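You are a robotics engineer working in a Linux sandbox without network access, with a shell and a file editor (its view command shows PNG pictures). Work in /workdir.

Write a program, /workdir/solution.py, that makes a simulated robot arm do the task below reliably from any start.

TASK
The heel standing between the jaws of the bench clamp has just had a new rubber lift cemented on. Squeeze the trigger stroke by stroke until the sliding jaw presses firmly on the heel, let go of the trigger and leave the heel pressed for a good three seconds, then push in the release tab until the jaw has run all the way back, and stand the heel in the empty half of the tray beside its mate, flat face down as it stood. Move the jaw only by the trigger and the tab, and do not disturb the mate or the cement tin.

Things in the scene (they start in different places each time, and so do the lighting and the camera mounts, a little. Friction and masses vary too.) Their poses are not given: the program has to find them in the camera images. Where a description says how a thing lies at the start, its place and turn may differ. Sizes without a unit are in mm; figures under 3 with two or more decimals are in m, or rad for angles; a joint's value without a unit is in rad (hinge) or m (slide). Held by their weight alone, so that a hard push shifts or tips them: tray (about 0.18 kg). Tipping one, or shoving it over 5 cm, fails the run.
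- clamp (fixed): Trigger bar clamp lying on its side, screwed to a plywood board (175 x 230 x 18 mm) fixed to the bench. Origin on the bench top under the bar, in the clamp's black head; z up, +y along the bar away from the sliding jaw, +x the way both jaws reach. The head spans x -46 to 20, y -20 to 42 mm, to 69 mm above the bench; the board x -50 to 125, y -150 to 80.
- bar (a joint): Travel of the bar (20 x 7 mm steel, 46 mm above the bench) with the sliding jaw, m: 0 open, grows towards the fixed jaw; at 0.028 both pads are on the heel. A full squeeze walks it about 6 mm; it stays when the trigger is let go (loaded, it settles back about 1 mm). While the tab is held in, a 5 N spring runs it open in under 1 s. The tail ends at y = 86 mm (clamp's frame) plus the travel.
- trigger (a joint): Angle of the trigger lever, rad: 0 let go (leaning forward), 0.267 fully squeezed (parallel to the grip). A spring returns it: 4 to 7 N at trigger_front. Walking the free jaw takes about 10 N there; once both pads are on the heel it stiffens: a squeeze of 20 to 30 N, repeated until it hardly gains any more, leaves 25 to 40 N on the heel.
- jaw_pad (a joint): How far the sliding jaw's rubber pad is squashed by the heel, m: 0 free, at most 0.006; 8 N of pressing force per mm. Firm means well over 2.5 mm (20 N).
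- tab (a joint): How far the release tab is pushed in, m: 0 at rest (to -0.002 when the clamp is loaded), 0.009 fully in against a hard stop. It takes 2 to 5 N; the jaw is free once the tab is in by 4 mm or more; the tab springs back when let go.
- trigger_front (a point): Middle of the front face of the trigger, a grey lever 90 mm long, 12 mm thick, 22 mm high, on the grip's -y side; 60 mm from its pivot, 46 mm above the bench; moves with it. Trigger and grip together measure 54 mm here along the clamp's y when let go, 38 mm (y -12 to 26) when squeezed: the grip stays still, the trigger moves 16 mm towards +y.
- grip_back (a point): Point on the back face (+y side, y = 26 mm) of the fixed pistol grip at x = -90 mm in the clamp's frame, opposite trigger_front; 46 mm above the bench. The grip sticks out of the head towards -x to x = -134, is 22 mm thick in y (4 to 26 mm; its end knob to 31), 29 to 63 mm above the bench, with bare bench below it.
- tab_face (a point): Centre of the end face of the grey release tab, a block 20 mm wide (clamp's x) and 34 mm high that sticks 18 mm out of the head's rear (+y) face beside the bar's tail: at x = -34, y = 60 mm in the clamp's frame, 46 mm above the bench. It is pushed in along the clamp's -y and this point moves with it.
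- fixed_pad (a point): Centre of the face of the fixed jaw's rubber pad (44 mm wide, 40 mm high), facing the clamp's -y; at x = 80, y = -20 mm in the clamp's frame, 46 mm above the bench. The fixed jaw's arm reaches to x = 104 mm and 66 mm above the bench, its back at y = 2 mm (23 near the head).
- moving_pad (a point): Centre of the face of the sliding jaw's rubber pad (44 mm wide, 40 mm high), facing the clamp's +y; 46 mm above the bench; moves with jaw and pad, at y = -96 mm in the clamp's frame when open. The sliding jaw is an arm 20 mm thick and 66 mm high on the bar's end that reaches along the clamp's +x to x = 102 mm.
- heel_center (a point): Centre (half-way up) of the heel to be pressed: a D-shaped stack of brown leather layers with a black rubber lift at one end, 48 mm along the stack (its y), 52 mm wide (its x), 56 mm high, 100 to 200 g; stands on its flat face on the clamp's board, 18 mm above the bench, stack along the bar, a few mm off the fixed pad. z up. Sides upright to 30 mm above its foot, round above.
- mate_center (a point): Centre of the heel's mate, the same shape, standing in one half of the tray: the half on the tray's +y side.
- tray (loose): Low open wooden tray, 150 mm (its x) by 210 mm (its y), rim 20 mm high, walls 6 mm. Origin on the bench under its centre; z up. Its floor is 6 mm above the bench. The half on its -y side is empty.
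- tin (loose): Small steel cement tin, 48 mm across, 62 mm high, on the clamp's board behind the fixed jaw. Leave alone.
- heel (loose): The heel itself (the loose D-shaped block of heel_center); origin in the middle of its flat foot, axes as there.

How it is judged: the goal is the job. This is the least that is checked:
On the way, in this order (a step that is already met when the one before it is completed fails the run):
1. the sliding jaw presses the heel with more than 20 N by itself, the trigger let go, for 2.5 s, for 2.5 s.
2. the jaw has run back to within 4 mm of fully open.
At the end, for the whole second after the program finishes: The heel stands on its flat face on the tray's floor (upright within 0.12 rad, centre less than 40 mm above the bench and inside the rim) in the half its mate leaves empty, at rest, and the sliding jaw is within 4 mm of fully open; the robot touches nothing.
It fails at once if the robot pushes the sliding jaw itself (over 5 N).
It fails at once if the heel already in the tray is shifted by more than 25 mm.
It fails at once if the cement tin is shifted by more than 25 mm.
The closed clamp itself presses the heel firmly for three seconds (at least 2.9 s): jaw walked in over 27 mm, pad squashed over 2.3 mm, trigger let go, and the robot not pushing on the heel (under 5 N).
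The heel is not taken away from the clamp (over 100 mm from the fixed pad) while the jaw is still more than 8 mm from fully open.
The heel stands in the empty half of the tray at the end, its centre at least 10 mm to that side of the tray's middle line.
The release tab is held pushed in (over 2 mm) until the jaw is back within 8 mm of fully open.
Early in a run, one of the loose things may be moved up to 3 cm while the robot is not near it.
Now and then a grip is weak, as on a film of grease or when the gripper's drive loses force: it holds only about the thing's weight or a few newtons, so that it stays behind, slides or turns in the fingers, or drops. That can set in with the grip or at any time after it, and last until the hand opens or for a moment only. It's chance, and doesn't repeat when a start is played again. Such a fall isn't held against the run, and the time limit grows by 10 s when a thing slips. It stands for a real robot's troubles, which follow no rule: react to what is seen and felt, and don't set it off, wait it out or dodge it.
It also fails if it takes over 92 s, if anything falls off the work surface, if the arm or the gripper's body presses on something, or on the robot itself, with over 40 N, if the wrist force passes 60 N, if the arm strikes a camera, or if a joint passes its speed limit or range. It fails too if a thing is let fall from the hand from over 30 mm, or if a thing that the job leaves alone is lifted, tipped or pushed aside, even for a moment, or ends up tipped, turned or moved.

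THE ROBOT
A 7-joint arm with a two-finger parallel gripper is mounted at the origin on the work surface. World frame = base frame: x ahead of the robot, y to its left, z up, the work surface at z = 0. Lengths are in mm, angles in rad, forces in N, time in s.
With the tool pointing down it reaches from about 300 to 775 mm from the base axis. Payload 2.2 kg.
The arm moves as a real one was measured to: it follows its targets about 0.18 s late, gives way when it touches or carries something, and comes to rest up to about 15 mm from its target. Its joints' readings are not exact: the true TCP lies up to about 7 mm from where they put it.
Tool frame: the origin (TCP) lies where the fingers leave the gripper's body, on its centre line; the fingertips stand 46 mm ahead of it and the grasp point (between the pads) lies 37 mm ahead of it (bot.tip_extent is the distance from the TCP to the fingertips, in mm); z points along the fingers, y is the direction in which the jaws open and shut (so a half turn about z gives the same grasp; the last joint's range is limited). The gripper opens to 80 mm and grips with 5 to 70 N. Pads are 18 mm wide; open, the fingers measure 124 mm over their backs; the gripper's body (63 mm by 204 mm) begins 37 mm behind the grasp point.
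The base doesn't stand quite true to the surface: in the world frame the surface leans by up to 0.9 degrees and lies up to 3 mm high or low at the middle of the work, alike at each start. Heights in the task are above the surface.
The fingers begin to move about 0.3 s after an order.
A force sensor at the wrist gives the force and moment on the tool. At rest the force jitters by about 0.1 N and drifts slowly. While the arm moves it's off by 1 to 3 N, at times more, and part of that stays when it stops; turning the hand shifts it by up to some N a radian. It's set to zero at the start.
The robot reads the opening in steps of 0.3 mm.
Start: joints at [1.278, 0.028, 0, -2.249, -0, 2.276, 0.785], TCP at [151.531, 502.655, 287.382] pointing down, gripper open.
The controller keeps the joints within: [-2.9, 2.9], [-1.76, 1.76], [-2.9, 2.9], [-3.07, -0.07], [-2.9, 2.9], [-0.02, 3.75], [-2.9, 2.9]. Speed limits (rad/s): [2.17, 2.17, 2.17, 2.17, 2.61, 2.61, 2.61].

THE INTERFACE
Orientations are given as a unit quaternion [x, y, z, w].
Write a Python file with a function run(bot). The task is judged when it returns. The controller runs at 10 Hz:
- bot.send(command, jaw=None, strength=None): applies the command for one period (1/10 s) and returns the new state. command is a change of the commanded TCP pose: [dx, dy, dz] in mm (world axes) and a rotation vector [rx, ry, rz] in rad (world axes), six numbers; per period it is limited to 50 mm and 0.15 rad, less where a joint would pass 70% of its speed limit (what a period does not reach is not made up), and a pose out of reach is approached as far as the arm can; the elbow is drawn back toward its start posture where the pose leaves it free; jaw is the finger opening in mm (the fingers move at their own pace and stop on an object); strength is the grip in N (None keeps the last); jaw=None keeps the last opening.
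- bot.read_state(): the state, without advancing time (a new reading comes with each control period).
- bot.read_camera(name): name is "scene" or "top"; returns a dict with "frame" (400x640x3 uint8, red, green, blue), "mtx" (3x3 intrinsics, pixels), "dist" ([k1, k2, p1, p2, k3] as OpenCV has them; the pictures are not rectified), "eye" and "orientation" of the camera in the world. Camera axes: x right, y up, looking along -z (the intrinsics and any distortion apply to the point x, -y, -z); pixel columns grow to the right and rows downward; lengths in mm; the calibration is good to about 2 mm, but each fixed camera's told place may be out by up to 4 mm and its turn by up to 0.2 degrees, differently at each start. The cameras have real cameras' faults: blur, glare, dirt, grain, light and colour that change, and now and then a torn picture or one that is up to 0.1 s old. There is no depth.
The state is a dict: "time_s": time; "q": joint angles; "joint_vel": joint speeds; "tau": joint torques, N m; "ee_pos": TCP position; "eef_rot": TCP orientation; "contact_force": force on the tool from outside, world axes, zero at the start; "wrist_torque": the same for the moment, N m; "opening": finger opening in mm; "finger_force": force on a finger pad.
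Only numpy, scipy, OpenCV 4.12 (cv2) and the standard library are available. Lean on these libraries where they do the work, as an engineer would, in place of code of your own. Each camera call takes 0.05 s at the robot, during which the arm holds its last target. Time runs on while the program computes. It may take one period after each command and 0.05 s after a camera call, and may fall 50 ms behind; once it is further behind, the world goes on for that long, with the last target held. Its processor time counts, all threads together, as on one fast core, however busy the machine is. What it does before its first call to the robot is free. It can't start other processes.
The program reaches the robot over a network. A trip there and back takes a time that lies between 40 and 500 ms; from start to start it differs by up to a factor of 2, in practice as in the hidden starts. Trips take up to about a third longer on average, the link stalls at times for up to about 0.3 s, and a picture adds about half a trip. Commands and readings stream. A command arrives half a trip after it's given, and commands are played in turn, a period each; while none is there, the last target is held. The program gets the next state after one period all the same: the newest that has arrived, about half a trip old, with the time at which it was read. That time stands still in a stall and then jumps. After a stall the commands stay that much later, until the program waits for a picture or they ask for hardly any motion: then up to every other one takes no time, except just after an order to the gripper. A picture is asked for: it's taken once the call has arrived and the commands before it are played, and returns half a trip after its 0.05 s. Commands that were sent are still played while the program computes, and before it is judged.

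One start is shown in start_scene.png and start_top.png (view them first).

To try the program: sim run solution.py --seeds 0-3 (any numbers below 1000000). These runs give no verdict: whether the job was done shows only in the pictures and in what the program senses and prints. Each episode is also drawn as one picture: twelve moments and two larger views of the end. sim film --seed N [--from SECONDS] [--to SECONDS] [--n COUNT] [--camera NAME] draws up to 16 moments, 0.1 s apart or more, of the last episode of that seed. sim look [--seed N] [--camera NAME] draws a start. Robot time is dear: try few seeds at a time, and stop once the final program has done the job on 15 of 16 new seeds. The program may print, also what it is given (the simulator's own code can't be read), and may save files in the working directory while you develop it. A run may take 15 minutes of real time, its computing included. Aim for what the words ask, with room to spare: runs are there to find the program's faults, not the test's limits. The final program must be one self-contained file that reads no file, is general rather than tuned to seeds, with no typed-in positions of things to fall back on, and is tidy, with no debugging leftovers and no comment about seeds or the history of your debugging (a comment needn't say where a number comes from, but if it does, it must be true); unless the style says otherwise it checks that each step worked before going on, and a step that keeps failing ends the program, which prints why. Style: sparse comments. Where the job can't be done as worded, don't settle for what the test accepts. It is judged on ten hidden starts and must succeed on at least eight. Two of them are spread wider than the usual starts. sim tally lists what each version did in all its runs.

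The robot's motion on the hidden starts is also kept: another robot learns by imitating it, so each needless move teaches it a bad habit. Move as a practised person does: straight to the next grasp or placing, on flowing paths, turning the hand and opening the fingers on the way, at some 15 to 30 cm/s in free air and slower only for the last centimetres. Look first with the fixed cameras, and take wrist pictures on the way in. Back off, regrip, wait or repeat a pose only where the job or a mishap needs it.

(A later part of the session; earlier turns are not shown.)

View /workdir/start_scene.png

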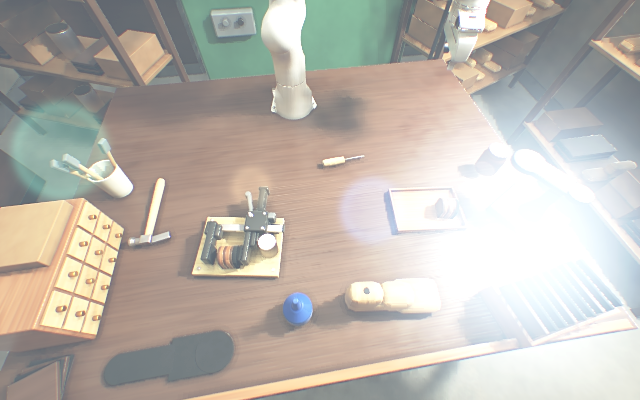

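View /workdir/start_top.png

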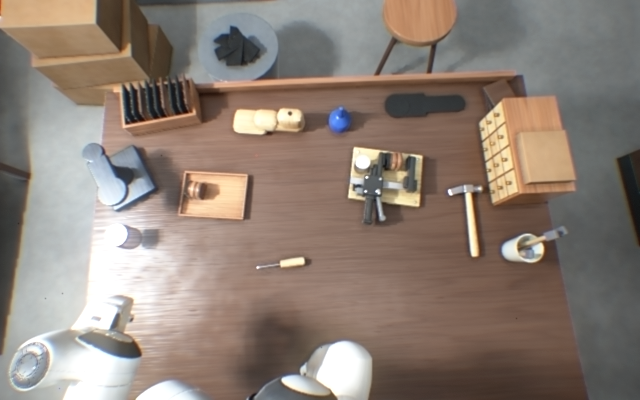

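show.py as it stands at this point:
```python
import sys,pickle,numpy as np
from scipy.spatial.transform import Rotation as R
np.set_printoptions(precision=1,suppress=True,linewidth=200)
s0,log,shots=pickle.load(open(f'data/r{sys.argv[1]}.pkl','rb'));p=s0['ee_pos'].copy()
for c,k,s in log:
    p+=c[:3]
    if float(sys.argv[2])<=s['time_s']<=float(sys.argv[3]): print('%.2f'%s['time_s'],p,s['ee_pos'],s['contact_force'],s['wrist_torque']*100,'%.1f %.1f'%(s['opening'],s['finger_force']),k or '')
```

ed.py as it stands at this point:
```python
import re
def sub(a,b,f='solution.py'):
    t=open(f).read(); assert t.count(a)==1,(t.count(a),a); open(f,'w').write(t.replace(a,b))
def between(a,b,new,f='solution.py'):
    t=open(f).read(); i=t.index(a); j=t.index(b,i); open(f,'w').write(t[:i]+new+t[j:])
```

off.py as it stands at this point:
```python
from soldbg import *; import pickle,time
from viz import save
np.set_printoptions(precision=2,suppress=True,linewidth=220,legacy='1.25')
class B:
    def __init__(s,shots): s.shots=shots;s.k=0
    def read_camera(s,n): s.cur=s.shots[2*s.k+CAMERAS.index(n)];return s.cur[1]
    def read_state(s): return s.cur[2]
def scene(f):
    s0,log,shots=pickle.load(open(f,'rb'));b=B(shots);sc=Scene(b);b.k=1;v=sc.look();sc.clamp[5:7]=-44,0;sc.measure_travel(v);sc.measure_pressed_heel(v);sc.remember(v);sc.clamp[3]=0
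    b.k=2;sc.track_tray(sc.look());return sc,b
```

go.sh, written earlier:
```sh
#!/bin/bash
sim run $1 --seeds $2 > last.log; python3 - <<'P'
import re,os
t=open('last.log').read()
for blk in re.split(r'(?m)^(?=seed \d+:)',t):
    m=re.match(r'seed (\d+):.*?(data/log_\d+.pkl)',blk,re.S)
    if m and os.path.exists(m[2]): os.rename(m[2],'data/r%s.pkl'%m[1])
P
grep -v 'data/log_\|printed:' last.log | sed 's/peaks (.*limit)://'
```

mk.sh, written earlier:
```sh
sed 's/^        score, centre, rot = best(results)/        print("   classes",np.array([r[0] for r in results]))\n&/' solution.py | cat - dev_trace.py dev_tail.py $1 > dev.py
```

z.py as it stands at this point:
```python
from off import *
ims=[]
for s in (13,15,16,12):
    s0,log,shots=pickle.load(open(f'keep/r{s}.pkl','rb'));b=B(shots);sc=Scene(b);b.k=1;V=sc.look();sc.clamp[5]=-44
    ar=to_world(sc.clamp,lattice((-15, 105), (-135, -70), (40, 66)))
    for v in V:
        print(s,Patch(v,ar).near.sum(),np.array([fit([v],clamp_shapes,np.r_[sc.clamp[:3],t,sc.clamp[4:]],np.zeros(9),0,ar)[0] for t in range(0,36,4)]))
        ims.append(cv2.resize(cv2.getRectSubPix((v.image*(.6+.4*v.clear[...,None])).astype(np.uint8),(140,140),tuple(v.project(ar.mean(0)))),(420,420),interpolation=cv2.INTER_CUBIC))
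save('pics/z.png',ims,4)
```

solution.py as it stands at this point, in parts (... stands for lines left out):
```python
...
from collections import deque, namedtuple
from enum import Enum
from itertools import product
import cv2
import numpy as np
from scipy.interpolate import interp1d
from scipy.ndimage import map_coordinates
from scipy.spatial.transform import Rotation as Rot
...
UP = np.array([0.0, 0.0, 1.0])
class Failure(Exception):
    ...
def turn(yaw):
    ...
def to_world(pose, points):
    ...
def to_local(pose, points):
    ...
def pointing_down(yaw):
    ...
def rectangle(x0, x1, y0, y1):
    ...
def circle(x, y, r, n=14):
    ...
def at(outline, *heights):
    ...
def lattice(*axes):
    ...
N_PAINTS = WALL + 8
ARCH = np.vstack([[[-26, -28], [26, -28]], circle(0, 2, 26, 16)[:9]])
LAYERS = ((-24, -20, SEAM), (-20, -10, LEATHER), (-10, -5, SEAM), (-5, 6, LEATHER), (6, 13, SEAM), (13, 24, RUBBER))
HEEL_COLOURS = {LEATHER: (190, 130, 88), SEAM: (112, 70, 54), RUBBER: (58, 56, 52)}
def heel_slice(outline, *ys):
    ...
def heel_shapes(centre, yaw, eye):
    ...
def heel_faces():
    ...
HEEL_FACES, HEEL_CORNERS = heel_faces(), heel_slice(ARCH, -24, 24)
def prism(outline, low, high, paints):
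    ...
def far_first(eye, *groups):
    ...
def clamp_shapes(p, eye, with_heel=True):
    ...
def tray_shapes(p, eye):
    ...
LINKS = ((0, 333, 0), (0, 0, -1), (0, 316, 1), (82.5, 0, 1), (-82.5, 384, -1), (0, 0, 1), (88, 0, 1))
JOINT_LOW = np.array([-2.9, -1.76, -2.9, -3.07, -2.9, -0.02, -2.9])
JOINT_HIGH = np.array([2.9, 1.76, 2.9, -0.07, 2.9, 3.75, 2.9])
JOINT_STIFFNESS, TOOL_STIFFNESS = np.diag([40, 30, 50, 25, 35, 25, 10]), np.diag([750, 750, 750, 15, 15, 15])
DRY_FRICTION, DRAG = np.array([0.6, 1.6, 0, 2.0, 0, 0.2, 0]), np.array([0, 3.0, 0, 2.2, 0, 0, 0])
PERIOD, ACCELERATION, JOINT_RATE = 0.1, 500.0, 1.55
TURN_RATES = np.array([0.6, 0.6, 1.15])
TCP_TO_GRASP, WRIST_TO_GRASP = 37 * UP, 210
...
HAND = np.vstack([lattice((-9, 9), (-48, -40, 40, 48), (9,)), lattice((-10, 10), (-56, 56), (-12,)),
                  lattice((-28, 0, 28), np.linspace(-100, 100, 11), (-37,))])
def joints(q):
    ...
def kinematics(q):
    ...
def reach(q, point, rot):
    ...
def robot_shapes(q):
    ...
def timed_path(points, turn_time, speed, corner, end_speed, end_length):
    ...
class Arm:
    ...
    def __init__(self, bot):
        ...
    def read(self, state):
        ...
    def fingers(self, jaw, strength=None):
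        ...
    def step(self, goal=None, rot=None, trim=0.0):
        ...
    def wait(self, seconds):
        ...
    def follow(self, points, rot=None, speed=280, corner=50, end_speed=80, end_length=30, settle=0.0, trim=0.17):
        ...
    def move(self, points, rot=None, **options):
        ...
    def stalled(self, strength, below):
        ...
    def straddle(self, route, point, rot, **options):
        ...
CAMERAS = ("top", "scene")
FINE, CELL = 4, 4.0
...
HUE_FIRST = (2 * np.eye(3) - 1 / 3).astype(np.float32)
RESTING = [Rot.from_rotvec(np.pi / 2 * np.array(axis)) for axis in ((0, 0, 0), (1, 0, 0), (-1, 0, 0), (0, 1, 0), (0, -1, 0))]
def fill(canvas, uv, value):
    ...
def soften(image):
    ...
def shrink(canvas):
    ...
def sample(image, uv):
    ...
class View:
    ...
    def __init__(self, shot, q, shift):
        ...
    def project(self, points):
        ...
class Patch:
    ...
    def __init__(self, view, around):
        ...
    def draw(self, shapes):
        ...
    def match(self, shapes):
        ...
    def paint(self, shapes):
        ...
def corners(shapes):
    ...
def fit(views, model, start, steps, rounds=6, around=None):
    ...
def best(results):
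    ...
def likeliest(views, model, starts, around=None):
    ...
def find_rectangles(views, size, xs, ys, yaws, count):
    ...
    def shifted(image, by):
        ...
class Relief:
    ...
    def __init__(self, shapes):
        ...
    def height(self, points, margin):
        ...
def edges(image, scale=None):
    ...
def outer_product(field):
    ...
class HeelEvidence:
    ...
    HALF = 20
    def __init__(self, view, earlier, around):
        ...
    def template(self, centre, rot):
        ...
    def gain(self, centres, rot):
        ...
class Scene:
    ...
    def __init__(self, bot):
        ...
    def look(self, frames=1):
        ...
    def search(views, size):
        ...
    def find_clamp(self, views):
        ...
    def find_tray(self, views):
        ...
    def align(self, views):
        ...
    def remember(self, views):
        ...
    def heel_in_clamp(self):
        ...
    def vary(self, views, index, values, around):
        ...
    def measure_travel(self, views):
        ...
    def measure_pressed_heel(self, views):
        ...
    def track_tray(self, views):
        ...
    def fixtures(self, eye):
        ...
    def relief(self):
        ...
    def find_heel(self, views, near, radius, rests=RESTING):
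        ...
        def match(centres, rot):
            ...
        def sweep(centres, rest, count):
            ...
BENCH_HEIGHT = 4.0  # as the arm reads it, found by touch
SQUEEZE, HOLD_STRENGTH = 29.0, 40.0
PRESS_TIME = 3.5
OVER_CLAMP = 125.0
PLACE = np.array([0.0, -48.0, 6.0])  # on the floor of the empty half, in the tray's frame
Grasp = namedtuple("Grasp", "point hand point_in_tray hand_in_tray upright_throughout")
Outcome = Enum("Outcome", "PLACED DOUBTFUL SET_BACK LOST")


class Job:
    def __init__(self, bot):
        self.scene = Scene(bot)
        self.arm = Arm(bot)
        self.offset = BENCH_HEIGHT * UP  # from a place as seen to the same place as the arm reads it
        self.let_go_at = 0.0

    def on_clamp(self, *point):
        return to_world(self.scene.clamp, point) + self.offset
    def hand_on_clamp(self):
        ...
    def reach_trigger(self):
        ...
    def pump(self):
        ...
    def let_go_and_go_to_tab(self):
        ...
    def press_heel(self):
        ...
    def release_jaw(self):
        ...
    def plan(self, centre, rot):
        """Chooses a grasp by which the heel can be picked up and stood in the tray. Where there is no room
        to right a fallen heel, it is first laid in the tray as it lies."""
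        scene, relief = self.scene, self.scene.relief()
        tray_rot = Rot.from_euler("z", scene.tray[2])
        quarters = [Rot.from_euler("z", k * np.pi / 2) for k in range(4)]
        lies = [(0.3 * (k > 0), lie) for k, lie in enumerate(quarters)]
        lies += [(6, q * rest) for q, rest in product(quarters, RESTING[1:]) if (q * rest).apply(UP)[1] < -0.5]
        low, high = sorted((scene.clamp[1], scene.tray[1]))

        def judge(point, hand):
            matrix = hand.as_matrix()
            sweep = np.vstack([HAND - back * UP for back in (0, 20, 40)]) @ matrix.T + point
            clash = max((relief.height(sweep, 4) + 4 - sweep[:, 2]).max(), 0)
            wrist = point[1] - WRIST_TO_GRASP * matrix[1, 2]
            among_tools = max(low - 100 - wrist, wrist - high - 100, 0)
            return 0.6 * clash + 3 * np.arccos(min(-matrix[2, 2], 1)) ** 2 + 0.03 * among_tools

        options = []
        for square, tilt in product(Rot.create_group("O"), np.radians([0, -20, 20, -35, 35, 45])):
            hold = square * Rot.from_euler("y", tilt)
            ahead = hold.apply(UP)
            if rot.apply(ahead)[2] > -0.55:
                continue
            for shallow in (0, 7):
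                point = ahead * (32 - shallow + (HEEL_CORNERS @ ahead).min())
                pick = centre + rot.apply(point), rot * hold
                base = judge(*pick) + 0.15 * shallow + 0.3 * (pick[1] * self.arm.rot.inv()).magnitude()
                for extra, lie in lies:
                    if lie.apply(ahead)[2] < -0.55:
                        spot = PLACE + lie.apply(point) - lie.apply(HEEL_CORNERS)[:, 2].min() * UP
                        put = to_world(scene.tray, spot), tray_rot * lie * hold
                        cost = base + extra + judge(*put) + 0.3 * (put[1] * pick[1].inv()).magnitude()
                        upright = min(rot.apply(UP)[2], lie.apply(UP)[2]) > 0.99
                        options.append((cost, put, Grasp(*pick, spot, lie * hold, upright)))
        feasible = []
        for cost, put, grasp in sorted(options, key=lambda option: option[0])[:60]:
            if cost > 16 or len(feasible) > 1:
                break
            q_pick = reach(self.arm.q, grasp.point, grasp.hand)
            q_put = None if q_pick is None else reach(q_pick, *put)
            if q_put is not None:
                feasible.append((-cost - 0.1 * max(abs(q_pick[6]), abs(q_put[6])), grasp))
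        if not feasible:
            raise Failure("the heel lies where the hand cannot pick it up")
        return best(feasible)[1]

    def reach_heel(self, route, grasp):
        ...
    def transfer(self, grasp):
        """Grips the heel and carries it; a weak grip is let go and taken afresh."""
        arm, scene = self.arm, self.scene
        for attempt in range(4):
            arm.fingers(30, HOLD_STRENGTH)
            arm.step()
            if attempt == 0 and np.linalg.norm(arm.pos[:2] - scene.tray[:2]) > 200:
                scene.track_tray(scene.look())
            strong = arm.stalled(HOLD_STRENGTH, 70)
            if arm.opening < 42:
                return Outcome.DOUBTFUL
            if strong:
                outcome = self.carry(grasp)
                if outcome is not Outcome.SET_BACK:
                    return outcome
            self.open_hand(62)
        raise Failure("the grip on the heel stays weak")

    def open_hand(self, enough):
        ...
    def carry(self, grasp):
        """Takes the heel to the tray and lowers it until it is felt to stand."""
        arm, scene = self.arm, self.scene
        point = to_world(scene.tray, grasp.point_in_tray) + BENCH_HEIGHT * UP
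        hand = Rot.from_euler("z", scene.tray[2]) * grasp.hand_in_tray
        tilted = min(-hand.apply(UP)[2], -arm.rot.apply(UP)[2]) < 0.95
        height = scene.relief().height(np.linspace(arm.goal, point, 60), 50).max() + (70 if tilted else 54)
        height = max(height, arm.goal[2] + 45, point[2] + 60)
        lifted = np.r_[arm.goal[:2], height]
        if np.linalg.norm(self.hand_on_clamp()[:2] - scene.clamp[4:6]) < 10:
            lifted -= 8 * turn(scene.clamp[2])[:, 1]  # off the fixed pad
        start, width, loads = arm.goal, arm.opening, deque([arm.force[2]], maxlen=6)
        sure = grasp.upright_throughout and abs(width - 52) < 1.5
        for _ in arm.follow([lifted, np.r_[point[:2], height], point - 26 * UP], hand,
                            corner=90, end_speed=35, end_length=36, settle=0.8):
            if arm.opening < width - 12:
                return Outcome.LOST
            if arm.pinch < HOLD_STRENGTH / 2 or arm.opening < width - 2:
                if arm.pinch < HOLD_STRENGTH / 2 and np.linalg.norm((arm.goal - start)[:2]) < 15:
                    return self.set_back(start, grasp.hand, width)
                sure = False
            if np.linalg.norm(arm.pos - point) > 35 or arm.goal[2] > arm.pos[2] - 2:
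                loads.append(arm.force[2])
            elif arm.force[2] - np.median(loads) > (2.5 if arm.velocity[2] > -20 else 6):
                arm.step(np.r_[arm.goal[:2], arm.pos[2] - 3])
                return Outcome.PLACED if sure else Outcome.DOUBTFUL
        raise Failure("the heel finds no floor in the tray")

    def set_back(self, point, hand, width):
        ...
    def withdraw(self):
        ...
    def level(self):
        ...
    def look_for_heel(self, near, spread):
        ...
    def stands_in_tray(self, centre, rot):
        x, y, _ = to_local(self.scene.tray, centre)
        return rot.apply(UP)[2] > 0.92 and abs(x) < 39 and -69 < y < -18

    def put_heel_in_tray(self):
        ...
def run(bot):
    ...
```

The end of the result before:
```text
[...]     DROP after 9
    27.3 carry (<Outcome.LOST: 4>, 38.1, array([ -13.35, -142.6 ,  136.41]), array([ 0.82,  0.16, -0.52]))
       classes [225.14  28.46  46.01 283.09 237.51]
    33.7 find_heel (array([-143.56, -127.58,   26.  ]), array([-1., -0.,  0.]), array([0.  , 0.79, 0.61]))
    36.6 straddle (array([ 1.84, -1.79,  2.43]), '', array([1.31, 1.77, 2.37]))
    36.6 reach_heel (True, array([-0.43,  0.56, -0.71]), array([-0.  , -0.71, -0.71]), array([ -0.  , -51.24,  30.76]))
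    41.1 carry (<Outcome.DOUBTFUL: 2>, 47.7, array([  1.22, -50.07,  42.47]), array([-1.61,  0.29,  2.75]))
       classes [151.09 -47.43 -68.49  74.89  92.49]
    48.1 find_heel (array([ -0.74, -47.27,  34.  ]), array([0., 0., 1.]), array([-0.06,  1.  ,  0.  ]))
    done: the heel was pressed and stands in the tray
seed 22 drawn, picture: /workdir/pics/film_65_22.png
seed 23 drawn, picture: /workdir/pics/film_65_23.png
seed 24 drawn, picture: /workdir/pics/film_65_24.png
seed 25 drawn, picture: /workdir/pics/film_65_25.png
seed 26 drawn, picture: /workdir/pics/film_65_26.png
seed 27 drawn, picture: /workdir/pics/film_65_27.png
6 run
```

```bash
cd /workdir; python3 show.py 27 39.9 41.9; echo; python3 show.py 25 38.6 40.4; echo; python3 show.py 22 35.5 40
```

```text
39.96 [628.6 155.6 120.2] [603.5 143.1 122.1] [-0.6  1.1 -1. ] [ 58.6 -15.2  -0.2] 47.7 39.9 
40.06 [635.4 160.2 117.7] [609.3 147.4 121.5] [ 0.2  0.4 -2.3] [ 68.2 -15.8   0.4] 47.7 39.9 
40.16 [642.3 164.9 114.1] [615.2 151.6 120.4] [ 0.6  0.7 -2. ] [ 78.2 -14.4  -0.1] 47.7 39.9 
40.26 [649.5 169.6 109. ] [621.4 155.8 118.6] [ 0.4  0.2 -0.7] [ 84.4 -15.5   0.2] 47.7 39.9 
40.36 [656.5 174.2 101.4] [628.  159.9 115.7] [-0.3  0.8 -1.1] [ 94.  -13.3  -0.3] 47.7 39.9 
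40.46 [661.9 178.1  90.1] [634.7 164.  111.4] [-1.  -0.5 -1.7] [100.4 -13.8  -3.6] 47.7 39.9 
40.56 [661.7 179.   79.4] [641.5 168.  105. ] [ 0.5 -0.3 -1.1] [106.8 -14.6  -1.5] 47.7 39.9 
40.66 [660.5 178.7  73.4] [647.  171.9  95.3] [ 0.4  0.4 -0.9] [113.  -20.4   1.8] 47.7 39.9 
40.76 [660.6 178.8  69.8] [649.8 175.6  82.6] [ 1.3 -0.2 -2.2] [126.8 -19.8   0.5] 47.7 39.9 
40.86 [660.9 178.7  66.2] [650.9 177.5  71. ] [ 0.5 -0.  -2.3] [132.8 -15.9  -0.9] 47.7 39.9 
40.96 [661.1 178.5  62.6] [652.6 178.4  69.8] [-0.9 -0.1  1.2] [ 80.    4.3 -17.9] 47.7 39.9 
41.06 [656.3 177.3  72. ] [654.  178.5  69.4] [-1.6  0.3  2.8] [ 66.3  12.2 -24.7] 47.7 39.9 
41.16 [656.8 177.5  71.3] [654.7 178.4  69.4] [-1.4  1.   1.4] [ 95.3   4.5 -18.4] 47.7 39.9 {'jaw': 80, 'strength': None}
41.26 [656.8 177.5  71.3] [654.8 178.3  69.6] [-0.7  0.7 -0.1] [112.9  -5.7 -10.2] 47.7 39.9 
41.36 [656.8 177.5  71.3] [654.8 178.3  69.6] [-0.6  0.6 -0. ] [115.3  -3.3 -11.3] 47.7 39.9 
41.46 [656.8 177.5  71.3] [654.8 178.2  69.6] [-0.7  0.2 -0.3] [113.5  -7.   -9.3] 49.2 0.3 
41.56 [656.8 177.5  71.3] [655.1 177.5  69.9] [0.  0.1 0.1] [102.2  -9.6  -2.6] 57.6 0.0 
41.66 [659.1 180.5  73.7] [655.4 176.8  70.1] [-0.1  0.1 -0.1] [100.7 -10.   -1.5] 67.5 0.0 
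41.76 [658.3 185.8  80.2] [655.5 176.7  70.3] [-0.4 -0.1 -0.3] [102.6  -9.1  -1.8] 77.1 0.0 
41.86 [658.  193.8  88.9] [656.3 178.   71.5] [-0.2 -0.8 -0.5] [100.5 -10.6   0.4] 79.5 0.0 

38.64 [406.1 162.4 104.9] [409.2 144.7 153.2] [-1.2 -0.9 -0.9] [ 4.4  0.3 -0.7] 51.9 39.4 
38.74 [407.5 162.8  89.5] [405.3 153.9 139.7] [-0.5  0.1 -1.3] [ 5.8  1.5 -0.1] 51.9 39.4 
38.84 [409.7 163.5  79.5] [401.9 158.4 123.2] [-1.4  1.2  0.5] [ 5.7 -1.4  1. ] 51.9 39.4 
38.94 [411.9 164.2  74.4] [399.3 159.2 105.8] [-1.1  0.1 -1.1] [-0.2  3.4  1.4] 51.9 39.4 
39.04 [414.1 165.   70.7] [399.2 158.6  90.7] [-0.6 -0.9 -2.6] [-3.9  1.5 -0.4] 51.9 39.4 
39.14 [414.8 165.2  67. ] [401.1 158.4  80. ] [-0.3  0.1 -3. ] [-5.4 -0.2 -0.7] 51.9 39.4 
39.24 [415.7 165.5  63.3] [404.1 159.   73.6] [-0.3  0.3 -2. ] [-3.5 -4.1 -1.6] 51.9 39.4 
39.34 [416.4 165.8  59.8] [406.7 160.   70. ] [ 0.7  0.8 -1.7] [-3.  -4.  -1.4] 51.9 39.4 
39.44 [416.7 166.   56.3] [408.4 160.8  67.2] [ 0.2  0.2 -0.9] [-2.7 -4.1  0.7] 51.9 39.4 
39.54 [416.9 166.1  52.8] [409.4 161.3  64.5] [-0.8  0.1  1.1] [-5.7 17.4 -0.5] 51.9 39.4 
39.64 [416.8 166.1  49.3] [409.8 161.7  64.3] [-3.7 -1.   9.2] [-36.6  98.6   2.2] 51.9 39.4 
39.74 [412.  163.5  61.2] [409.8 161.7  64.2] [-5.7 -2.2 15.6] [-54.9 160.4  -3.3] 51.9 39.4 
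39.84 [412.6 163.8  59.8] [410.  161.9  64.3] [-4.8 -2.  13. ] [-48.  134.6   2.4] 51.9 39.3 {'jaw': 80, 'strength': None}
39.94 [412.6 163.8  59.8] [410.1 161.9  64.4] [-3.7 -1.2  8.5] [-31.3 104.7   1.5] 51.9 39.4 
40.04 [412.6 163.8  59.8] [410.1 161.9  64.4] [-4.  -1.2  9.7] [-29.1 112.6  -0.1] 51.9 39.4 
40.14 [412.6 163.8  59.8] [410.  162.   64.4] [-3.6 -1.2  9.1] [-36.5 104.4   3.6] 52.2 15.8 
40.24 [412.6 163.8  59.8] [410.2 161.7  64. ] [-0.4 -0.   0.2] [-0.3 -2.1  0.4] 58.8 0.0 
40.34 [409.2 161.8  67. ] [410.4 161.6  63.8] [-1.3 -0.1  2.3] [-6.9 19.3 -2. ] 68.4 0.0 

35.50 [630.2 -27.1  46.7] [633.8 -28.1  49.7] [ 0.1  0.2 -0.4] [-124.7  -15.1   -0.3] 65.1 0.0 
35.60 [630.2 -27.1  46.7] [633.8 -27.9  49.8] [-0.1  0.4 -0.1] [-125.   -16.6    0.4] 55.2 0.0 
35.70 [630.2 -27.1  46.7] [633.9 -27.4  49.9] [-0.1 -0.  -0.1] [-130.   -11.4    1.3] 47.7 39.9 
35.80 [630.2 -27.1  46.7] [633.8 -27.4  49.9] [-0.3  0.2 -0.9] [-136.    -9.9    7.1] 47.7 39.9 
35.90 [628.8 -27.4  52. ] [633.7 -27.4  50. ] [-0.3  0.1 -0.8] [-131.1   -9.     6.7] 48.0 8.2 
36.00 [629.5 -27.3  49.3] [633.5 -27.4  50.2] [-0.3  0.2 -0.9] [-137.9  -11.5    2.4] 48.0 7.1 
36.10 [628.9 -28.1  47.8] [633.4 -27.3  50.8] [-0.2  0.4 -0.7] [-134.1  -10.5    2.7] 48.0 7.1 
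36.20 [628.9 -28.1  47.8] [633.3 -27.4  51. ] [ 0.2  0.5 -0.6] [-128.5  -14.6   -4.6] 48.0 7.1 
36.30 [628.9 -28.1  47.8] [633.3 -27.6  51.1] [ 0.4  0.5 -0.4] [-126.   -19.1   -5.7] 48.0 7.1 {'jaw': 80, 'strength': None}
36.40 [628.9 -28.1  47.8] [633.2 -27.6  51.2] [ 0.3  0.6 -0.8] [-125.4  -17.6   -7.2] 48.0 7.1 
36.50 [628.9 -28.1  47.8] [633.1 -27.6  51.2] [ 0.5  0.6 -0.6] [-125.5  -18.2   -7.2] 48.0 7.1 
36.60 [628.9 -28.1  47.8] [633.1 -27.6  51.2] [ 0.3  0.6 -0.6] [-128.1  -16.4   -4.7] 49.5 0.2 
36.70 [628.9 -28.1  47.8] [632.9 -27.9  51.2] [ 0.   0.3 -0.5] [-124.5  -14.5    0.9] 57.9 0.0 
36.80 [628.9 -28.1  47.8] [632.7 -28.1  51.3] [ 0.2  0.2 -0. ] [-124.1  -15.4   -0.4] 67.8 0.0 
36.90 [628.9 -28.1  47.8] [632.6 -28.2  51.3] [ 0.4  0.3 -0.2] [-123.5  -13.3   -0.8] 77.1 0.0 {'jaw': 30, 'strength': 40.0}
37.00 [628.9 -28.1  47.8] [632.6 -28.3  51.3] [0.  0.5 0.3] [-124.5  -12.6   -0.8] 79.8 0.0 
37.10 [628.9 -28.1  47.8] [632.5 -28.3  51.3] [ 0.2  0.6 -0.1] [-125.1  -13.1   -0.7] 80.1 0.0 
37.20 [628.9 -28.1  47.8] [632.5 -28.3  51.3] [ 0.2  0.5 -0. ] [-124.9  -14.1   -0.8] 78.3 0.0 
37.30 [629.  -28.1  47.8] [632.4 -28.2  51.2] [ 0.   0.4 -0.2] [-125.2  -14.     0.1] 69.9 0.0 
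37.40 [629.  -28.1  47.8] [632.4 -28.3  51.2] [ 0.   0.3 -0.2] [-122.7  -12.    -0.8] 60.3 0.0 
37.50 [629.  -28.1  47.8] [632.5 -28.2  51.2] [1.1 0.5 0.2] [-121.   -24.8  -11.9] 50.1 0.4 
37.60 [629.  -28.1  47.8] [632.5 -28.2  51.3] [ 0.5  0.5 -0.3] [-121.4  -13.2   -3.4] 47.7 39.7 
37.70 [629.  -28.1  47.8] [632.4 -28.2  51.3] [ 0.8 -0.2 -1. ] [-146.7  -24.5   -9.5] 47.7 22.5 
37.80 [629.  -28.1  47.8] [632.4 -28.2  51.1] [ 0.3  0.6 -0.1] [-124.6  -13.8   -1.9] 48.0 7.1 
37.90 [629.  -28.   47.8] [632.4 -28.2  51.1] [ 0.1  0.6 -0.3] [-122.7  -13.    -2.2] 48.0 7.0 
38.00 [629.  -28.   47.8] [632.3 -28.2  51.1] [ 0.2  0.5 -0. ] [-122.   -12.3   -3.5] 48.0 7.0 
38.10 [629.  -28.   47.8] [632.3 -28.2  51.2] [ 0.1  0.5 -0.2] [-123.1  -12.3   -1. ] 48.0 7.0 
38.20 [629.  -28.   47.8] [632.3 -28.2  51.1] [0.2 0.4 0.1] [-123.3  -10.8   -2.2] 48.0 7.0 {'jaw': 80, 'strength': None}
38.30 [629.  -28.   47.8] [632.3 -28.2  51.2] [0.3 0.8 0.1] [-120.1  -10.6   -2.7] 48.0 7.0 
38.40 [629.  -28.   47.8] [632.3 -28.2  51.2] [0.3 0.3 0.1] [-122.1  -10.5   -2.6] 48.0 7.0 
38.50 [629.  -28.   47.8] [632.3 -28.3  51.1] [ 0.5  0.6 -0.5] [-129.2  -17.6   -4.8] 49.5 0.1 
38.60 [629.  -28.   47.8] [632.3 -28.3  50.9] [-0.1  0.4 -0.1] [-124.6  -13.1    0.2] 57.9 0.0 
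38.70 [629.  -28.   47.8] [632.2 -28.4  50.8] [-0.1  0.5 -0.1] [-123.7  -15.4    0.9] 67.8 0.0 
38.80 [629.  -28.   47.8] [632.1 -28.4  50.8] [-0.   0.5 -0.2] [-124.9  -14.2    0.9] 77.1 0.0 {'jaw': 30, 'strength': 40.0}
38.90 [629.  -28.   47.8] [632.1 -28.4  50.8] [ 0.1  0.3 -0.2] [-125.7  -13.7   -1.1] 79.8 0.0 
39.00 [629.  -28.   47.8] [632.1 -28.4  50.8] [-0.1  0.5 -0.3] [-125.5  -14.     0.4] 80.1 0.0 
39.10 [629.  -28.   47.8] [632.1 -28.4  50.9] [-0.1  0.3 -0.2] [-125.3  -13.6   -1.8] 79.5 0.0 
39.20 [629.  -28.   47.8] [632.1 -28.4  50.9] [ 0.2  0.6 -0.2] [-124.2  -14.6    0.1] 72.3 0.0 
39.30 [629.  -28.   47.8] [632.1 -28.4  50.9] [ 0.1  0.6 -0.3] [-125.6  -14.7    0.1] 62.7 0.0 
39.40 [629.  -28.   47.8] [632.1 -28.4  50.9] [ 0.2  0.4 -0.3] [-125.4  -14.7   -1.1] 52.8 0.0 
39.50 [629.  -28.   47.8] [632.3 -28.4  51. ] [ 0.3  0.7 -0.4] [-124.7  -14.2   -3.1] 47.7 39.6 
39.60 [629.  -28.   47.8] [632.3 -28.4  51. ] [ 0.2  0.2 -0. ] [-124.4  -14.    -4.1] 47.7 39.6 
39.70 [627.6 -28.5  53.1] [632.3 -28.4  51. ] [ 0.2  0.5 -0.2] [-124.8  -13.8   -3.7] 47.7 39.6 
39.80 [625.5 -29.5  62.8] [632.3 -28.4  51. ] [ 0.   0.4 -1.1] [-139.3  -17.8   -2.4] 47.7 39.5 
39.90 [624.1 -30.3  76.6] [632.1 -28.3  51.3] [-0.2  0.5 -1.7] [-144.7  -13.8    1.3] 47.7 39.5 
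40.00 [623.  -29.4  91.8] [632.3 -28.5  53.4] [-0.6  0.9 -2.6] [-150.9  -15.6    0.5] 47.7 39.5
```

```bash
cd /workdir; python3 - <<'E'
from ed import *
sub('''        options = []
        for square, tilt in product(Rot.create_group("O"), np.radians([0, -20, 20, -35, 35, 45])):
            hold = square * Rot.from_euler("y", tilt)
            ahead = hold.apply(UP)
            if rot.apply(ahead)[2] > -0.55:
                continue
            for shallow in (0, 7):
                point = ahead * (32 - shallow + (HEEL_CORNERS @ ahead).min())
                pick = centre + rot.apply(point), rot * hold
                base = judge(*pick) + 0.15 * shallow + 0.3''','''        options = []
        for hold, middle, risk in HOLDS:
            ahead = hold.apply(UP)
            if rot.apply(ahead)[2] > -0.55:
                continue
            for shallow in (0, 7):
                point = middle + ahead * (32 - shallow + (HEEL_CORNERS @ ahead).min())
                pick = centre + rot.apply(point), rot * hold
                base = risk + judge(*pick) + 0.15 * shallow + 0.3''')
sub('''

class Job:''','''

def ways_to_hold():
    """In the heel's frame: the hand's rotation, the middle between the pads, and a cost for a poor hold."""
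    holds = [(square * Rot.from_euler("y", tilt), np.zeros(3), 0)
             for square, tilt in product(Rot.create_group("O"), np.radians([0, -20, 20, -35, 35, 45]))]
    for rest, degrees in product(RESTING[1:3], range(0, 360, 15)):
        if degrees % 90:
            hold = rest.inv() * pointing_down(np.radians(degrees))
            along, across = hold.apply(np.eye(3)[:2])
            span = HEEL_CORNERS @ across
            touching = HEEL_CORNERS[[span.argmin(), span.argmax()]].mean(0)
            holds.append((hold, across * (touching @ across) + along * (touching @ along) / 2, 2))
    return holds


HOLDS = ways_to_hold()


class Job:''')
sub('end_speed=35, end_length=36','end_speed=28, end_length=34');sub('arm.pos[2] - 3]','arm.pos[2] + 1]')
sub('for attempt in range(4):','for attempt in range(6):')
E
sh mk.sh drop_tail.py; ./go.sh dev.py 24,26 | grep -v 'vary\|align\|pump\|release'; sh mk.sh;  ./go.sh dev.py 30-37 | grep -v 'align\|reach_heel\|drawn'
```

```text
seed 24: ran (31.84 s, 3.71 s of it while the program computed)
   {'wrist_N': 12.85, 'joint_speed': 0.52}
    4.6 straddle (array([0.02, 0.59, 0.72]), '', array([ 0.76, -0.15, -0.65]))
    22.7 straddle (array([-0.36, -0.19,  1.9 ]), '', array([ 0.67, -2.71,  0.7 ]))
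    22.7 reach_heel (True, array([ 0.,  0., -1.]), array([ 0.,  0., -1.]), array([  0., -48.,  30.]))
    DROP after 1
    25.1 carry (<Outcome.LOST: 4>, 36.6, array([  52.68, -388.95,  134.97]), array([ 0.19, -0.14,  0.6 ]))
       classes [-160.91  206.58  105.32 -160.37 -145.75]
    30.5 find_heel (array([  41.79, -555.24,   42.  ]), array([-0.,  1., -0.]), array([ 0.87,  0.  , -0.5 ]))
    stopped: the heel lies where the hand cannot pick it up
seed 26: ran (32.06 s, 4.28 s of it while the program computed)
   {'wrist_N': 11.22, 'joint_speed': 0.49}
    4.8 straddle (array([0.3 , 0.9 , 1.44]), '', array([ 1.33,  0.53, -0.43]))
    22.5 straddle (array([-0.25, -0.6 ,  3.08]), '', array([ 1.38, -2.71,  0.45]))
    22.5 reach_heel (True, array([ 0.,  0., -1.]), array([ 0.,  0., -1.]), array([  0., -48.,  30.]))
    DROP after 1
    24.7 carry (<Outcome.LOST: 4>, 36.6, array([ 144.66, -415.97,  135.88]), array([-0.01, -1.08, -1.37]))
       classes [ -73.73  212.91  159.08 -137.32  -80.22]
    30.7 find_heel (array([ 175.77, -554.66,   42.  ]), array([-0.,  1.,  0.]), array([ 0.75, -0.  ,  0.66]))
    stopped: the heel lies where the hand cannot pick it up
seed 24 drawn, picture: /workdir/pics/film_67_24.png
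seed 26 drawn, picture: /workdir/pics/film_67_26.png
2 run
seed 30: ran (29.55 s, 1.04 s of it while the program computed)
   {'wrist_N': 11.44, 'joint_speed': 0.5}
    4.8 straddle (array([0.37, 0.75, 0.89]), '', array([ 1.01, -0.06, -0.83]))
    12.6 pump (45.6, array([-86.96,   3.2 ,  42.17]), array([-0.6 , -4.32,  4.  ]))
    15.4 vary (3, 31.7)
    15.5 vary (4, 82.8)
    18.3 vary (3, -0.5)
    18.4 release_jaw (array([-36.23, 111.05,  47.35]), array([0.49, 9.74, 1.4 ]))
    21.3 straddle (array([-0.12, -0.15,  3.14]), '', array([ 0.81, -3.13,  0.61]))
    26.1 carry (<Outcome.PLACED: 1>, 51.6, array([  0.82, -48.59,  27.7 ]), array([-2.51, -1.52,  2.87]))
       classes [194.88]
    28.2 find_heel (array([  2.84, -53.21,  38.64]), array([ 0.22, -0.19,  0.96]), array([ 0.93, -0.24, -0.27]))
    done: the heel was pressed and stands in the tray
seed 31: ran (31.05 s, 1.25 s of it while the program computed)
   {'wrist_N': 12.99, 'joint_speed': 0.52}
    4.7 straddle (array([0.04, 0.62, 0.69]), '', array([ 0.89,  0.09, -0.77]))
    14.3 pump (45.3, array([-84.32,   3.35,  39.12]), array([-1.12, -2.86,  4.  ]))
    17.5 vary (3, 29.5)
    17.6 vary (4, 84.3)
    20.1 vary (3, 0.3)
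    20.1 release_jaw (array([-36.87, 107.38,  51.65]), array([ 3.73,  7.68, -1.13]))
    23.1 straddle (array([0.13, 0.09, 2.32]), '', array([ 0.85, -2.96, -0.11]))
    27.8 carry (<Outcome.PLACED: 1>, 51.6, array([  1.38, -48.18,  27.19]), array([-1.82, -1.08,  3.57]))
       classes [152.19]
    29.7 find_heel (array([ -2.54, -46.62,  34.  ]), array([-0., -0.,  1.]), array([0.97, 0.26, 0.  ]))
    done: the heel was pressed and stands in the tray
seed 32: ran (28.0 s, 1.05 s of it while the program computed)
   {'wrist_N': 12.83, 'joint_speed': 0.52}
    4.2 straddle (array([0.2 , 0.25, 0.64]), '', array([ 0.78,  0.32, -0.66]))
    12.0 pump (45.6, array([-85.12,   3.2 ,  41.59]), array([ 0.47, -5.36,  4.  ]))
    14.8 vary (3, 28.1)
    14.9 vary (4, 81.3)
    17.8 vary (3, -1.8)
    17.8 release_jaw (array([-36.98, 107.06,  49.44]), array([-1.65, 12.51, -1.44]))
    20.7 straddle (array([ 0.11, -0.11,  2.73]), '', array([ 1.52, -2.01,  0.45]))
    24.5 carry (<Outcome.PLACED: 1>, 51.6, array([  0.45, -49.04,  30.43]), array([-2.11, -0.77,  3.31]))
       classes [127.85]
    26.7 find_heel (array([ -5.58, -45.87,  34.  ]), array([0., 0., 1.]), array([ 0.99, -0.14,  0.  ]))
    done: the heel was pressed and stands in the tray
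seed 33: ran (29.07 s, 1.12 s of it while the program computed)
   {'wrist_N': 13.05, 'joint_speed': 0.52}
    4.3 straddle (array([-0.06,  0.51,  1.47]), '', array([ 1.38,  1.15, -0.35]))
    12.6 pump (45.0, array([-85.3 ,   3.5 ,  37.91]), array([-0.78, -1.99,  4.  ]))
    15.7 vary (3, 32.2)
    15.8 vary (4, 80.6)
    18.4 vary (3, 0.1)
    18.4 release_jaw (array([-35.96, 106.88,  52.  ]), array([ 5.15,  8.69, -1.37]))
    21.4 straddle (array([-0.42, -0.47,  2.05]), '', array([ 1.34, -2.48, -0.46]))
    25.6 carry (<Outcome.PLACED: 1>, 51.6, array([ -0.44, -48.9 ,  29.59]), array([-2.01, -1.19,  3.54]))
       classes [117.59]
    27.8 find_heel (array([ -7.41, -48.39,  34.01]), array([ 0., -0.,  1.]), array([ 0.97, -0.26, -0.  ]))
    done: the heel was pressed and stands in the tray
seed 34: ran (31.57 s, 1.07 s of it while the program computed)
   {'wrist_N': 11.67, 'joint_speed': 0.49}
    4.8 straddle (array([0.37, 0.73, 1.58]), '', array([ 1.18,  0.44, -0.77]))
    15.2 pump (45.9, array([-87.03,   3.05,  43.81]), array([ 0.1 , -1.23,  4.  ]))
    18.7 vary (3, 32.3)
    18.8 vary (4, 81.2)
    21.2 vary (3, 0.6)
    21.2 release_jaw (array([-35.76, 109.71,  47.85]), array([-4.07, 10.53,  3.27]))
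    24.2 straddle (array([ 0.08, -0.62,  3.31]), '', array([ 1.54, -2.8 ,  0.36]))
    28.1 carry (<Outcome.PLACED: 1>, 51.6, array([ -0.84, -48.23,  30.  ]), array([-2.09, -0.59,  3.08]))
       classes [70.29]
    30.2 find_heel (array([ -2.94, -44.63,  34.01]), array([ 0., -0.,  1.]), array([ 0.92, -0.38, -0.  ]))
    done: the heel was pressed and stands in the tray
seed 35: ran (29.42 s, 1.29 s of it while the program computed)
   {'wrist_N': 11.28, 'joint_speed': 0.49}
    4.5 straddle (array([0.18, 0.52, 0.82]), '', array([ 0.8 ,  0.41, -0.7 ]))
    13.7 pump (45.6, array([-87.88,   3.2 ,  44.29]), array([ 0.6 , -2.13,  4.  ]))
    16.6 vary (3, 30.8)
    16.7 vary (4, 74.8)
    19.3 vary (3, -1.1)
    19.3 release_jaw (array([-35.78, 110.41,  46.65]), array([-5.89,  8.71,  2.08]))
    22.2 straddle (array([0.11, 0.14, 3.03]), '', array([ 1.56, -2.24,  0.68]))
    25.8 carry (<Outcome.PLACED: 1>, 51.6, array([  1.59, -49.27,  31.17]), array([-1.13, -1.48,  2.72]))
       classes [96.1]
    28.1 find_heel (array([  0.12, -45.98,  34.01]), array([-0., -0.,  1.]), array([0.97, 0.26, 0.  ]))
    done: the heel was pressed and stands in the tray
seed 36: ran (30.12 s, 1.19 s of it while the program computed)
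   {'wrist_N': 12.66, 'joint_speed': 0.52}
    4.5 straddle (array([-0.  ,  0.4 ,  0.79]), '', array([ 0.72,  0.09, -0.5 ]))
    13.8 pump (45.3, array([-83.34,   3.35,  41.15]), array([-0.31, -2.75,  4.  ]))
    16.7 vary (3, 29.1)
    16.7 vary (4, 81.8)
    19.4 vary (3, -0.1)
    19.4 release_jaw (array([-37.2 , 107.65,  50.63]), array([-0.21, 10.43, -0.83]))
    22.4 straddle (array([0.11, 0.24, 2.45]), '', array([ 1.21, -2.42,  0.13]))
    26.8 carry (<Outcome.PLACED: 1>, 51.6, array([  1.21, -48.12,  28.61]), array([-1.85, -0.67,  4.43]))
       classes [132.28]
    28.8 find_heel (array([ -1.03, -46.77,  34.  ]), array([-0.,  0.,  1.]), array([0.99, 0.13, 0.  ]))
    done: the heel was pressed and stands in the tray
seed 37: ran (28.73 s, 0.91 s of it while the program computed)
   {'wrist_N': 16.4, 'joint_speed': 0.46}
    4.8 straddle (array([0.37, 0.84, 0.95]), '', array([ 0.9 ,  0.03, -0.93]))
    12.5 pump (45.6, array([-87.68,   3.2 ,  44.18]), array([ 1.02, -3.27,  4.  ]))
    15.3 vary (3, 32.1)
    15.3 vary (4, 76.4)
    18.0 vary (3, 1.5)
    18.0 release_jaw (array([-34.81, 110.95,  47.19]), array([-4.83, 10.88,  5.6 ]))
    21.0 straddle (array([ 0.52, -0.49,  2.71]), '', array([ 1.3 , -3.37,  0.25]))
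    25.3 carry (<Outcome.PLACED: 1>, 51.6, array([  1.15, -48.93,  28.61]), array([-1.71, -0.96,  2.26]))
       classes [117.66]
    27.4 find_heel (array([  1.31, -44.14,  34.  ]), array([-0.,  0.,  1.]), array([0.99, 0.14, 0.  ]))
    done: the heel was pressed and stands in the tray
8 run
```

```bash
cd /workdir; sed -i 's/rot.apply(UP)\[2\] > 0.92 and/rot.apply(UP)[2] > 0.9 and/' solution.py; sh mk.sh; sed -i 's/^        feasible = \[\]/        self.options=sorted(options,key=lambda o:o[0])\n&/' soldbg.py; cat > z.py <<'E'
from off import *
ims=[]
for s in (24,26):
    sc,b=scene(f'data/r{s}.pkl');V=[View(dict(x[1],frame=x[1]['frame'].astype(np.float32)),x[2]['q'],sh) for x,sh in zip((b.shots[-4],b.shots[-1]),sc.shifts)]
    h=sc.find_heel(V,sc.heel_in_clamp()[0],40);print(to_local(sc.clamp,h[0]),h[1].apply(UP)@turn(sc.clamp[2]))
    for v in V: ims.append(cv2.resize(cv2.getRectSubPix(v.image.astype(np.uint8),(90,90),tuple(v.project(h[0]))),(420,420),interpolation=cv2.INTER_CUBIC))
    b.cur=b.shots[-1];j=Job.__new__(Job);j.scene=sc;j.arm=Arm(b)
    try: j.plan(*h)
    except Failure: pass
    for c,put,g in j.options[:5]: print(round(c,1),to_local(sc.clamp,g.point),g.hand.apply([0,1,0])@turn(sc.clamp[2]),g.point_in_tray,reach(j.arm.q,g.point,g.hand))
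save('pics/z.png',ims,4)
E
python3 z.py
```

View /workdir/pics/z.png

```text
   classes [-174.  168.   84. -198. -206.] [ 51.42 -73.09  42.  ] [-0.12 -0.99  0.  ]
18.2 [ 51.72 -70.67  48.7 ] [ 0.99 -0.12  0.  ] [  0.   -45.56  36.7 ] [-0.28  0.6  -0.1  -2.   -0.48  2.48 -0.22]
18.3 [ 50.68 -79.19  50.78] [ 0.99 -0.12  0.  ] [  8.78 -48.    40.15] [-0.33  0.64 -0.26 -1.96  1.06  2.22 -1.63]
18.6 [ 50.68 -79.19  50.78] [ 0.99 -0.12  0.  ] [ -0.   -56.78  40.15] [-0.33  0.64 -0.26 -1.96  1.06  2.22 -1.63]
18.9 [ 51.72 -70.67  48.7 ] [-0.99  0.12 -0.  ] [  0.   -45.56  36.7 ] None
19.0 [ 50.68 -79.19  50.78] [-0.99  0.12  0.  ] [  8.78 -48.    40.15] None
   classes [-101.  164.  119. -175.  -98.] [ 67.76 -66.17  42.  ] [ 0.65 -0.76  0.  ]
22.5 [ 62.39 -65.72  41.  ] [ 1.   -0.08  0.  ] [ -3.81 -44.19  29.  ] [-0.27  0.79 -0.04 -1.67  0.04  2.46 -0.98]
22.6 [ 62.39 -63.86  41.  ] [0.98 0.18 0.  ] [ -2.6  -42.77  29.  ] [-0.29  0.79 -0.01 -1.67  0.01  2.46 -1.22]
23.4 [ 62.39 -63.86  41.  ] [-0.98 -0.18  0.  ] [ -2.6  -42.77  29.  ] [-0.01  0.83 -0.32 -1.66  0.36  2.42  1.71]
23.4 [ 62.39 -65.72  41.  ] [-1.    0.08 -0.  ] [ -3.81 -44.19  29.  ] None
24.4 [ 66.19 -64.31  48.7 ] [0.76 0.65 0.  ] [  0.   -45.56  36.7 ] [-0.23  0.73 -0.08 -1.85 -0.51  2.83 -1.26]
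```

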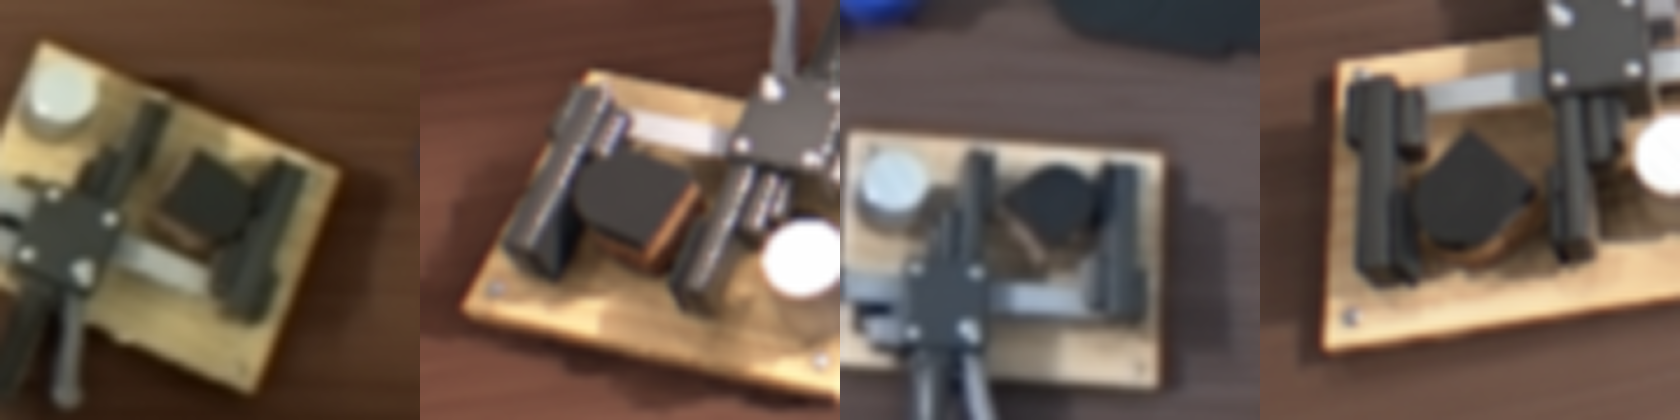

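```bash
cd /workdir; python3 - <<'E'
from ed import *
sub('''            for shallow in (0, 7):
''','''            for shallow in (0, 7, 18) if abs(ahead[1]) > 0.99 else (0, 7):
''')
E
sh mk.sh drop_tail.py; ./go.sh dev.py 24,26 | grep -v 'vary\|align\|pump\|release'
```

```text
seed 24: ran (33.27 s, 5.08 s of it while the program computed)
   {'wrist_N': 12.85, 'joint_speed': 0.52}
    4.6 straddle (array([0.01, 0.59, 0.73]), '', array([ 0.77, -0.15, -0.6 ]))
    22.7 straddle (array([-0.83, -0.65,  4.43]), '', array([ 0.67, -2.78,  0.59]))
    22.7 reach_heel (True, array([ 0.,  0., -1.]), array([ 0.,  0., -1.]), array([  0., -48.,  30.]))
    DROP after 1
    25.2 carry (<Outcome.LOST: 4>, 36.6, array([  52.52, -388.97,  134.93]), array([-1.34, -0.23, -0.92]))
       classes [-150.8   222.38   92.16 -154.51 -162.28]
    31.9 find_heel (array([  42.11, -555.01,   42.01]), array([-0.,  1., -0.]), array([ 0.75,  0.  , -0.66]))
    stopped: the heel lies where the hand cannot pick it up
seed 26: ran (60.18 s, 6.69 s of it while the program computed)
   {'wrist_N': 11.21, 'joint_speed': 0.49}
    5.1 straddle (array([0.31, 0.9 , 1.45]), '', array([ 1.3 ,  0.54, -0.39]))
    22.9 straddle (array([-0.27, -0.55,  3.05]), '', array([ 1.35, -2.66,  0.44]))
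    22.9 reach_heel (True, array([ 0.,  0., -1.]), array([ 0.,  0., -1.]), array([  0., -48.,  30.]))
    DROP after 1
    25.1 carry (<Outcome.LOST: 4>, 36.6, array([ 144.66, -415.89,  135.89]), array([-0.56, -0.88, -0.15]))
       classes [-152.47  250.08  153.75 -145.43 -173.31]
    30.7 find_heel (array([ 180.93, -554.27,   42.  ]), array([0., 1., 0.]), array([ 0.87, -0.  ,  0.5 ]))
    33.7 straddle (array([1.11, 1.22, 2.9 ]), '', array([ 1.92,  0.37, -0.54]))
    33.7 reach_heel (True, array([ 0.,  0., -1.]), array([ 0.,  0., -1.]), array([ -2.6 , -42.77,  29.  ]))
    38.6 carry (<Outcome.DOUBTFUL: 2>, 61.8, array([ -1.67, -42.33,  27.03]), array([-1.32, -0.74,  3.49]))
       classes [-99.32 368.01  62.07 -81.38 -71.77]
    44.2 find_heel (array([ -4.27, -46.73,  30.  ]), array([0., 1., 0.]), array([ 0.99,  0.  , -0.12]))
    47.0 straddle (array([ 1.32, -4.21,  2.29]), '', array([2.44, 1.63, 2.75]))
    47.0 reach_heel (True, array([ 0.09,  0.7 , -0.71]), array([ 0.  , -0.71, -0.71]), array([  0.  , -44.63,  37.37]))
    51.4 carry (<Outcome.DOUBTFUL: 2>, 51.3, array([  1.86, -42.11,  45.23]), array([-1.53, -0.31,  3.29]))
       classes [377.93  39.82  62.6  288.83 276.88]
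    58.9 find_heel (array([ -6.33, -46.33,  34.  ]), array([ 0., -0.,  1.]), array([ 0.99,  0.13, -0.  ]))
    done: the heel was pressed and stands in the tray
seed 24 drawn, picture: /workdir/pics/film_77_24.png
seed 26 drawn, picture: /workdir/pics/film_77_26.png
2 run
```

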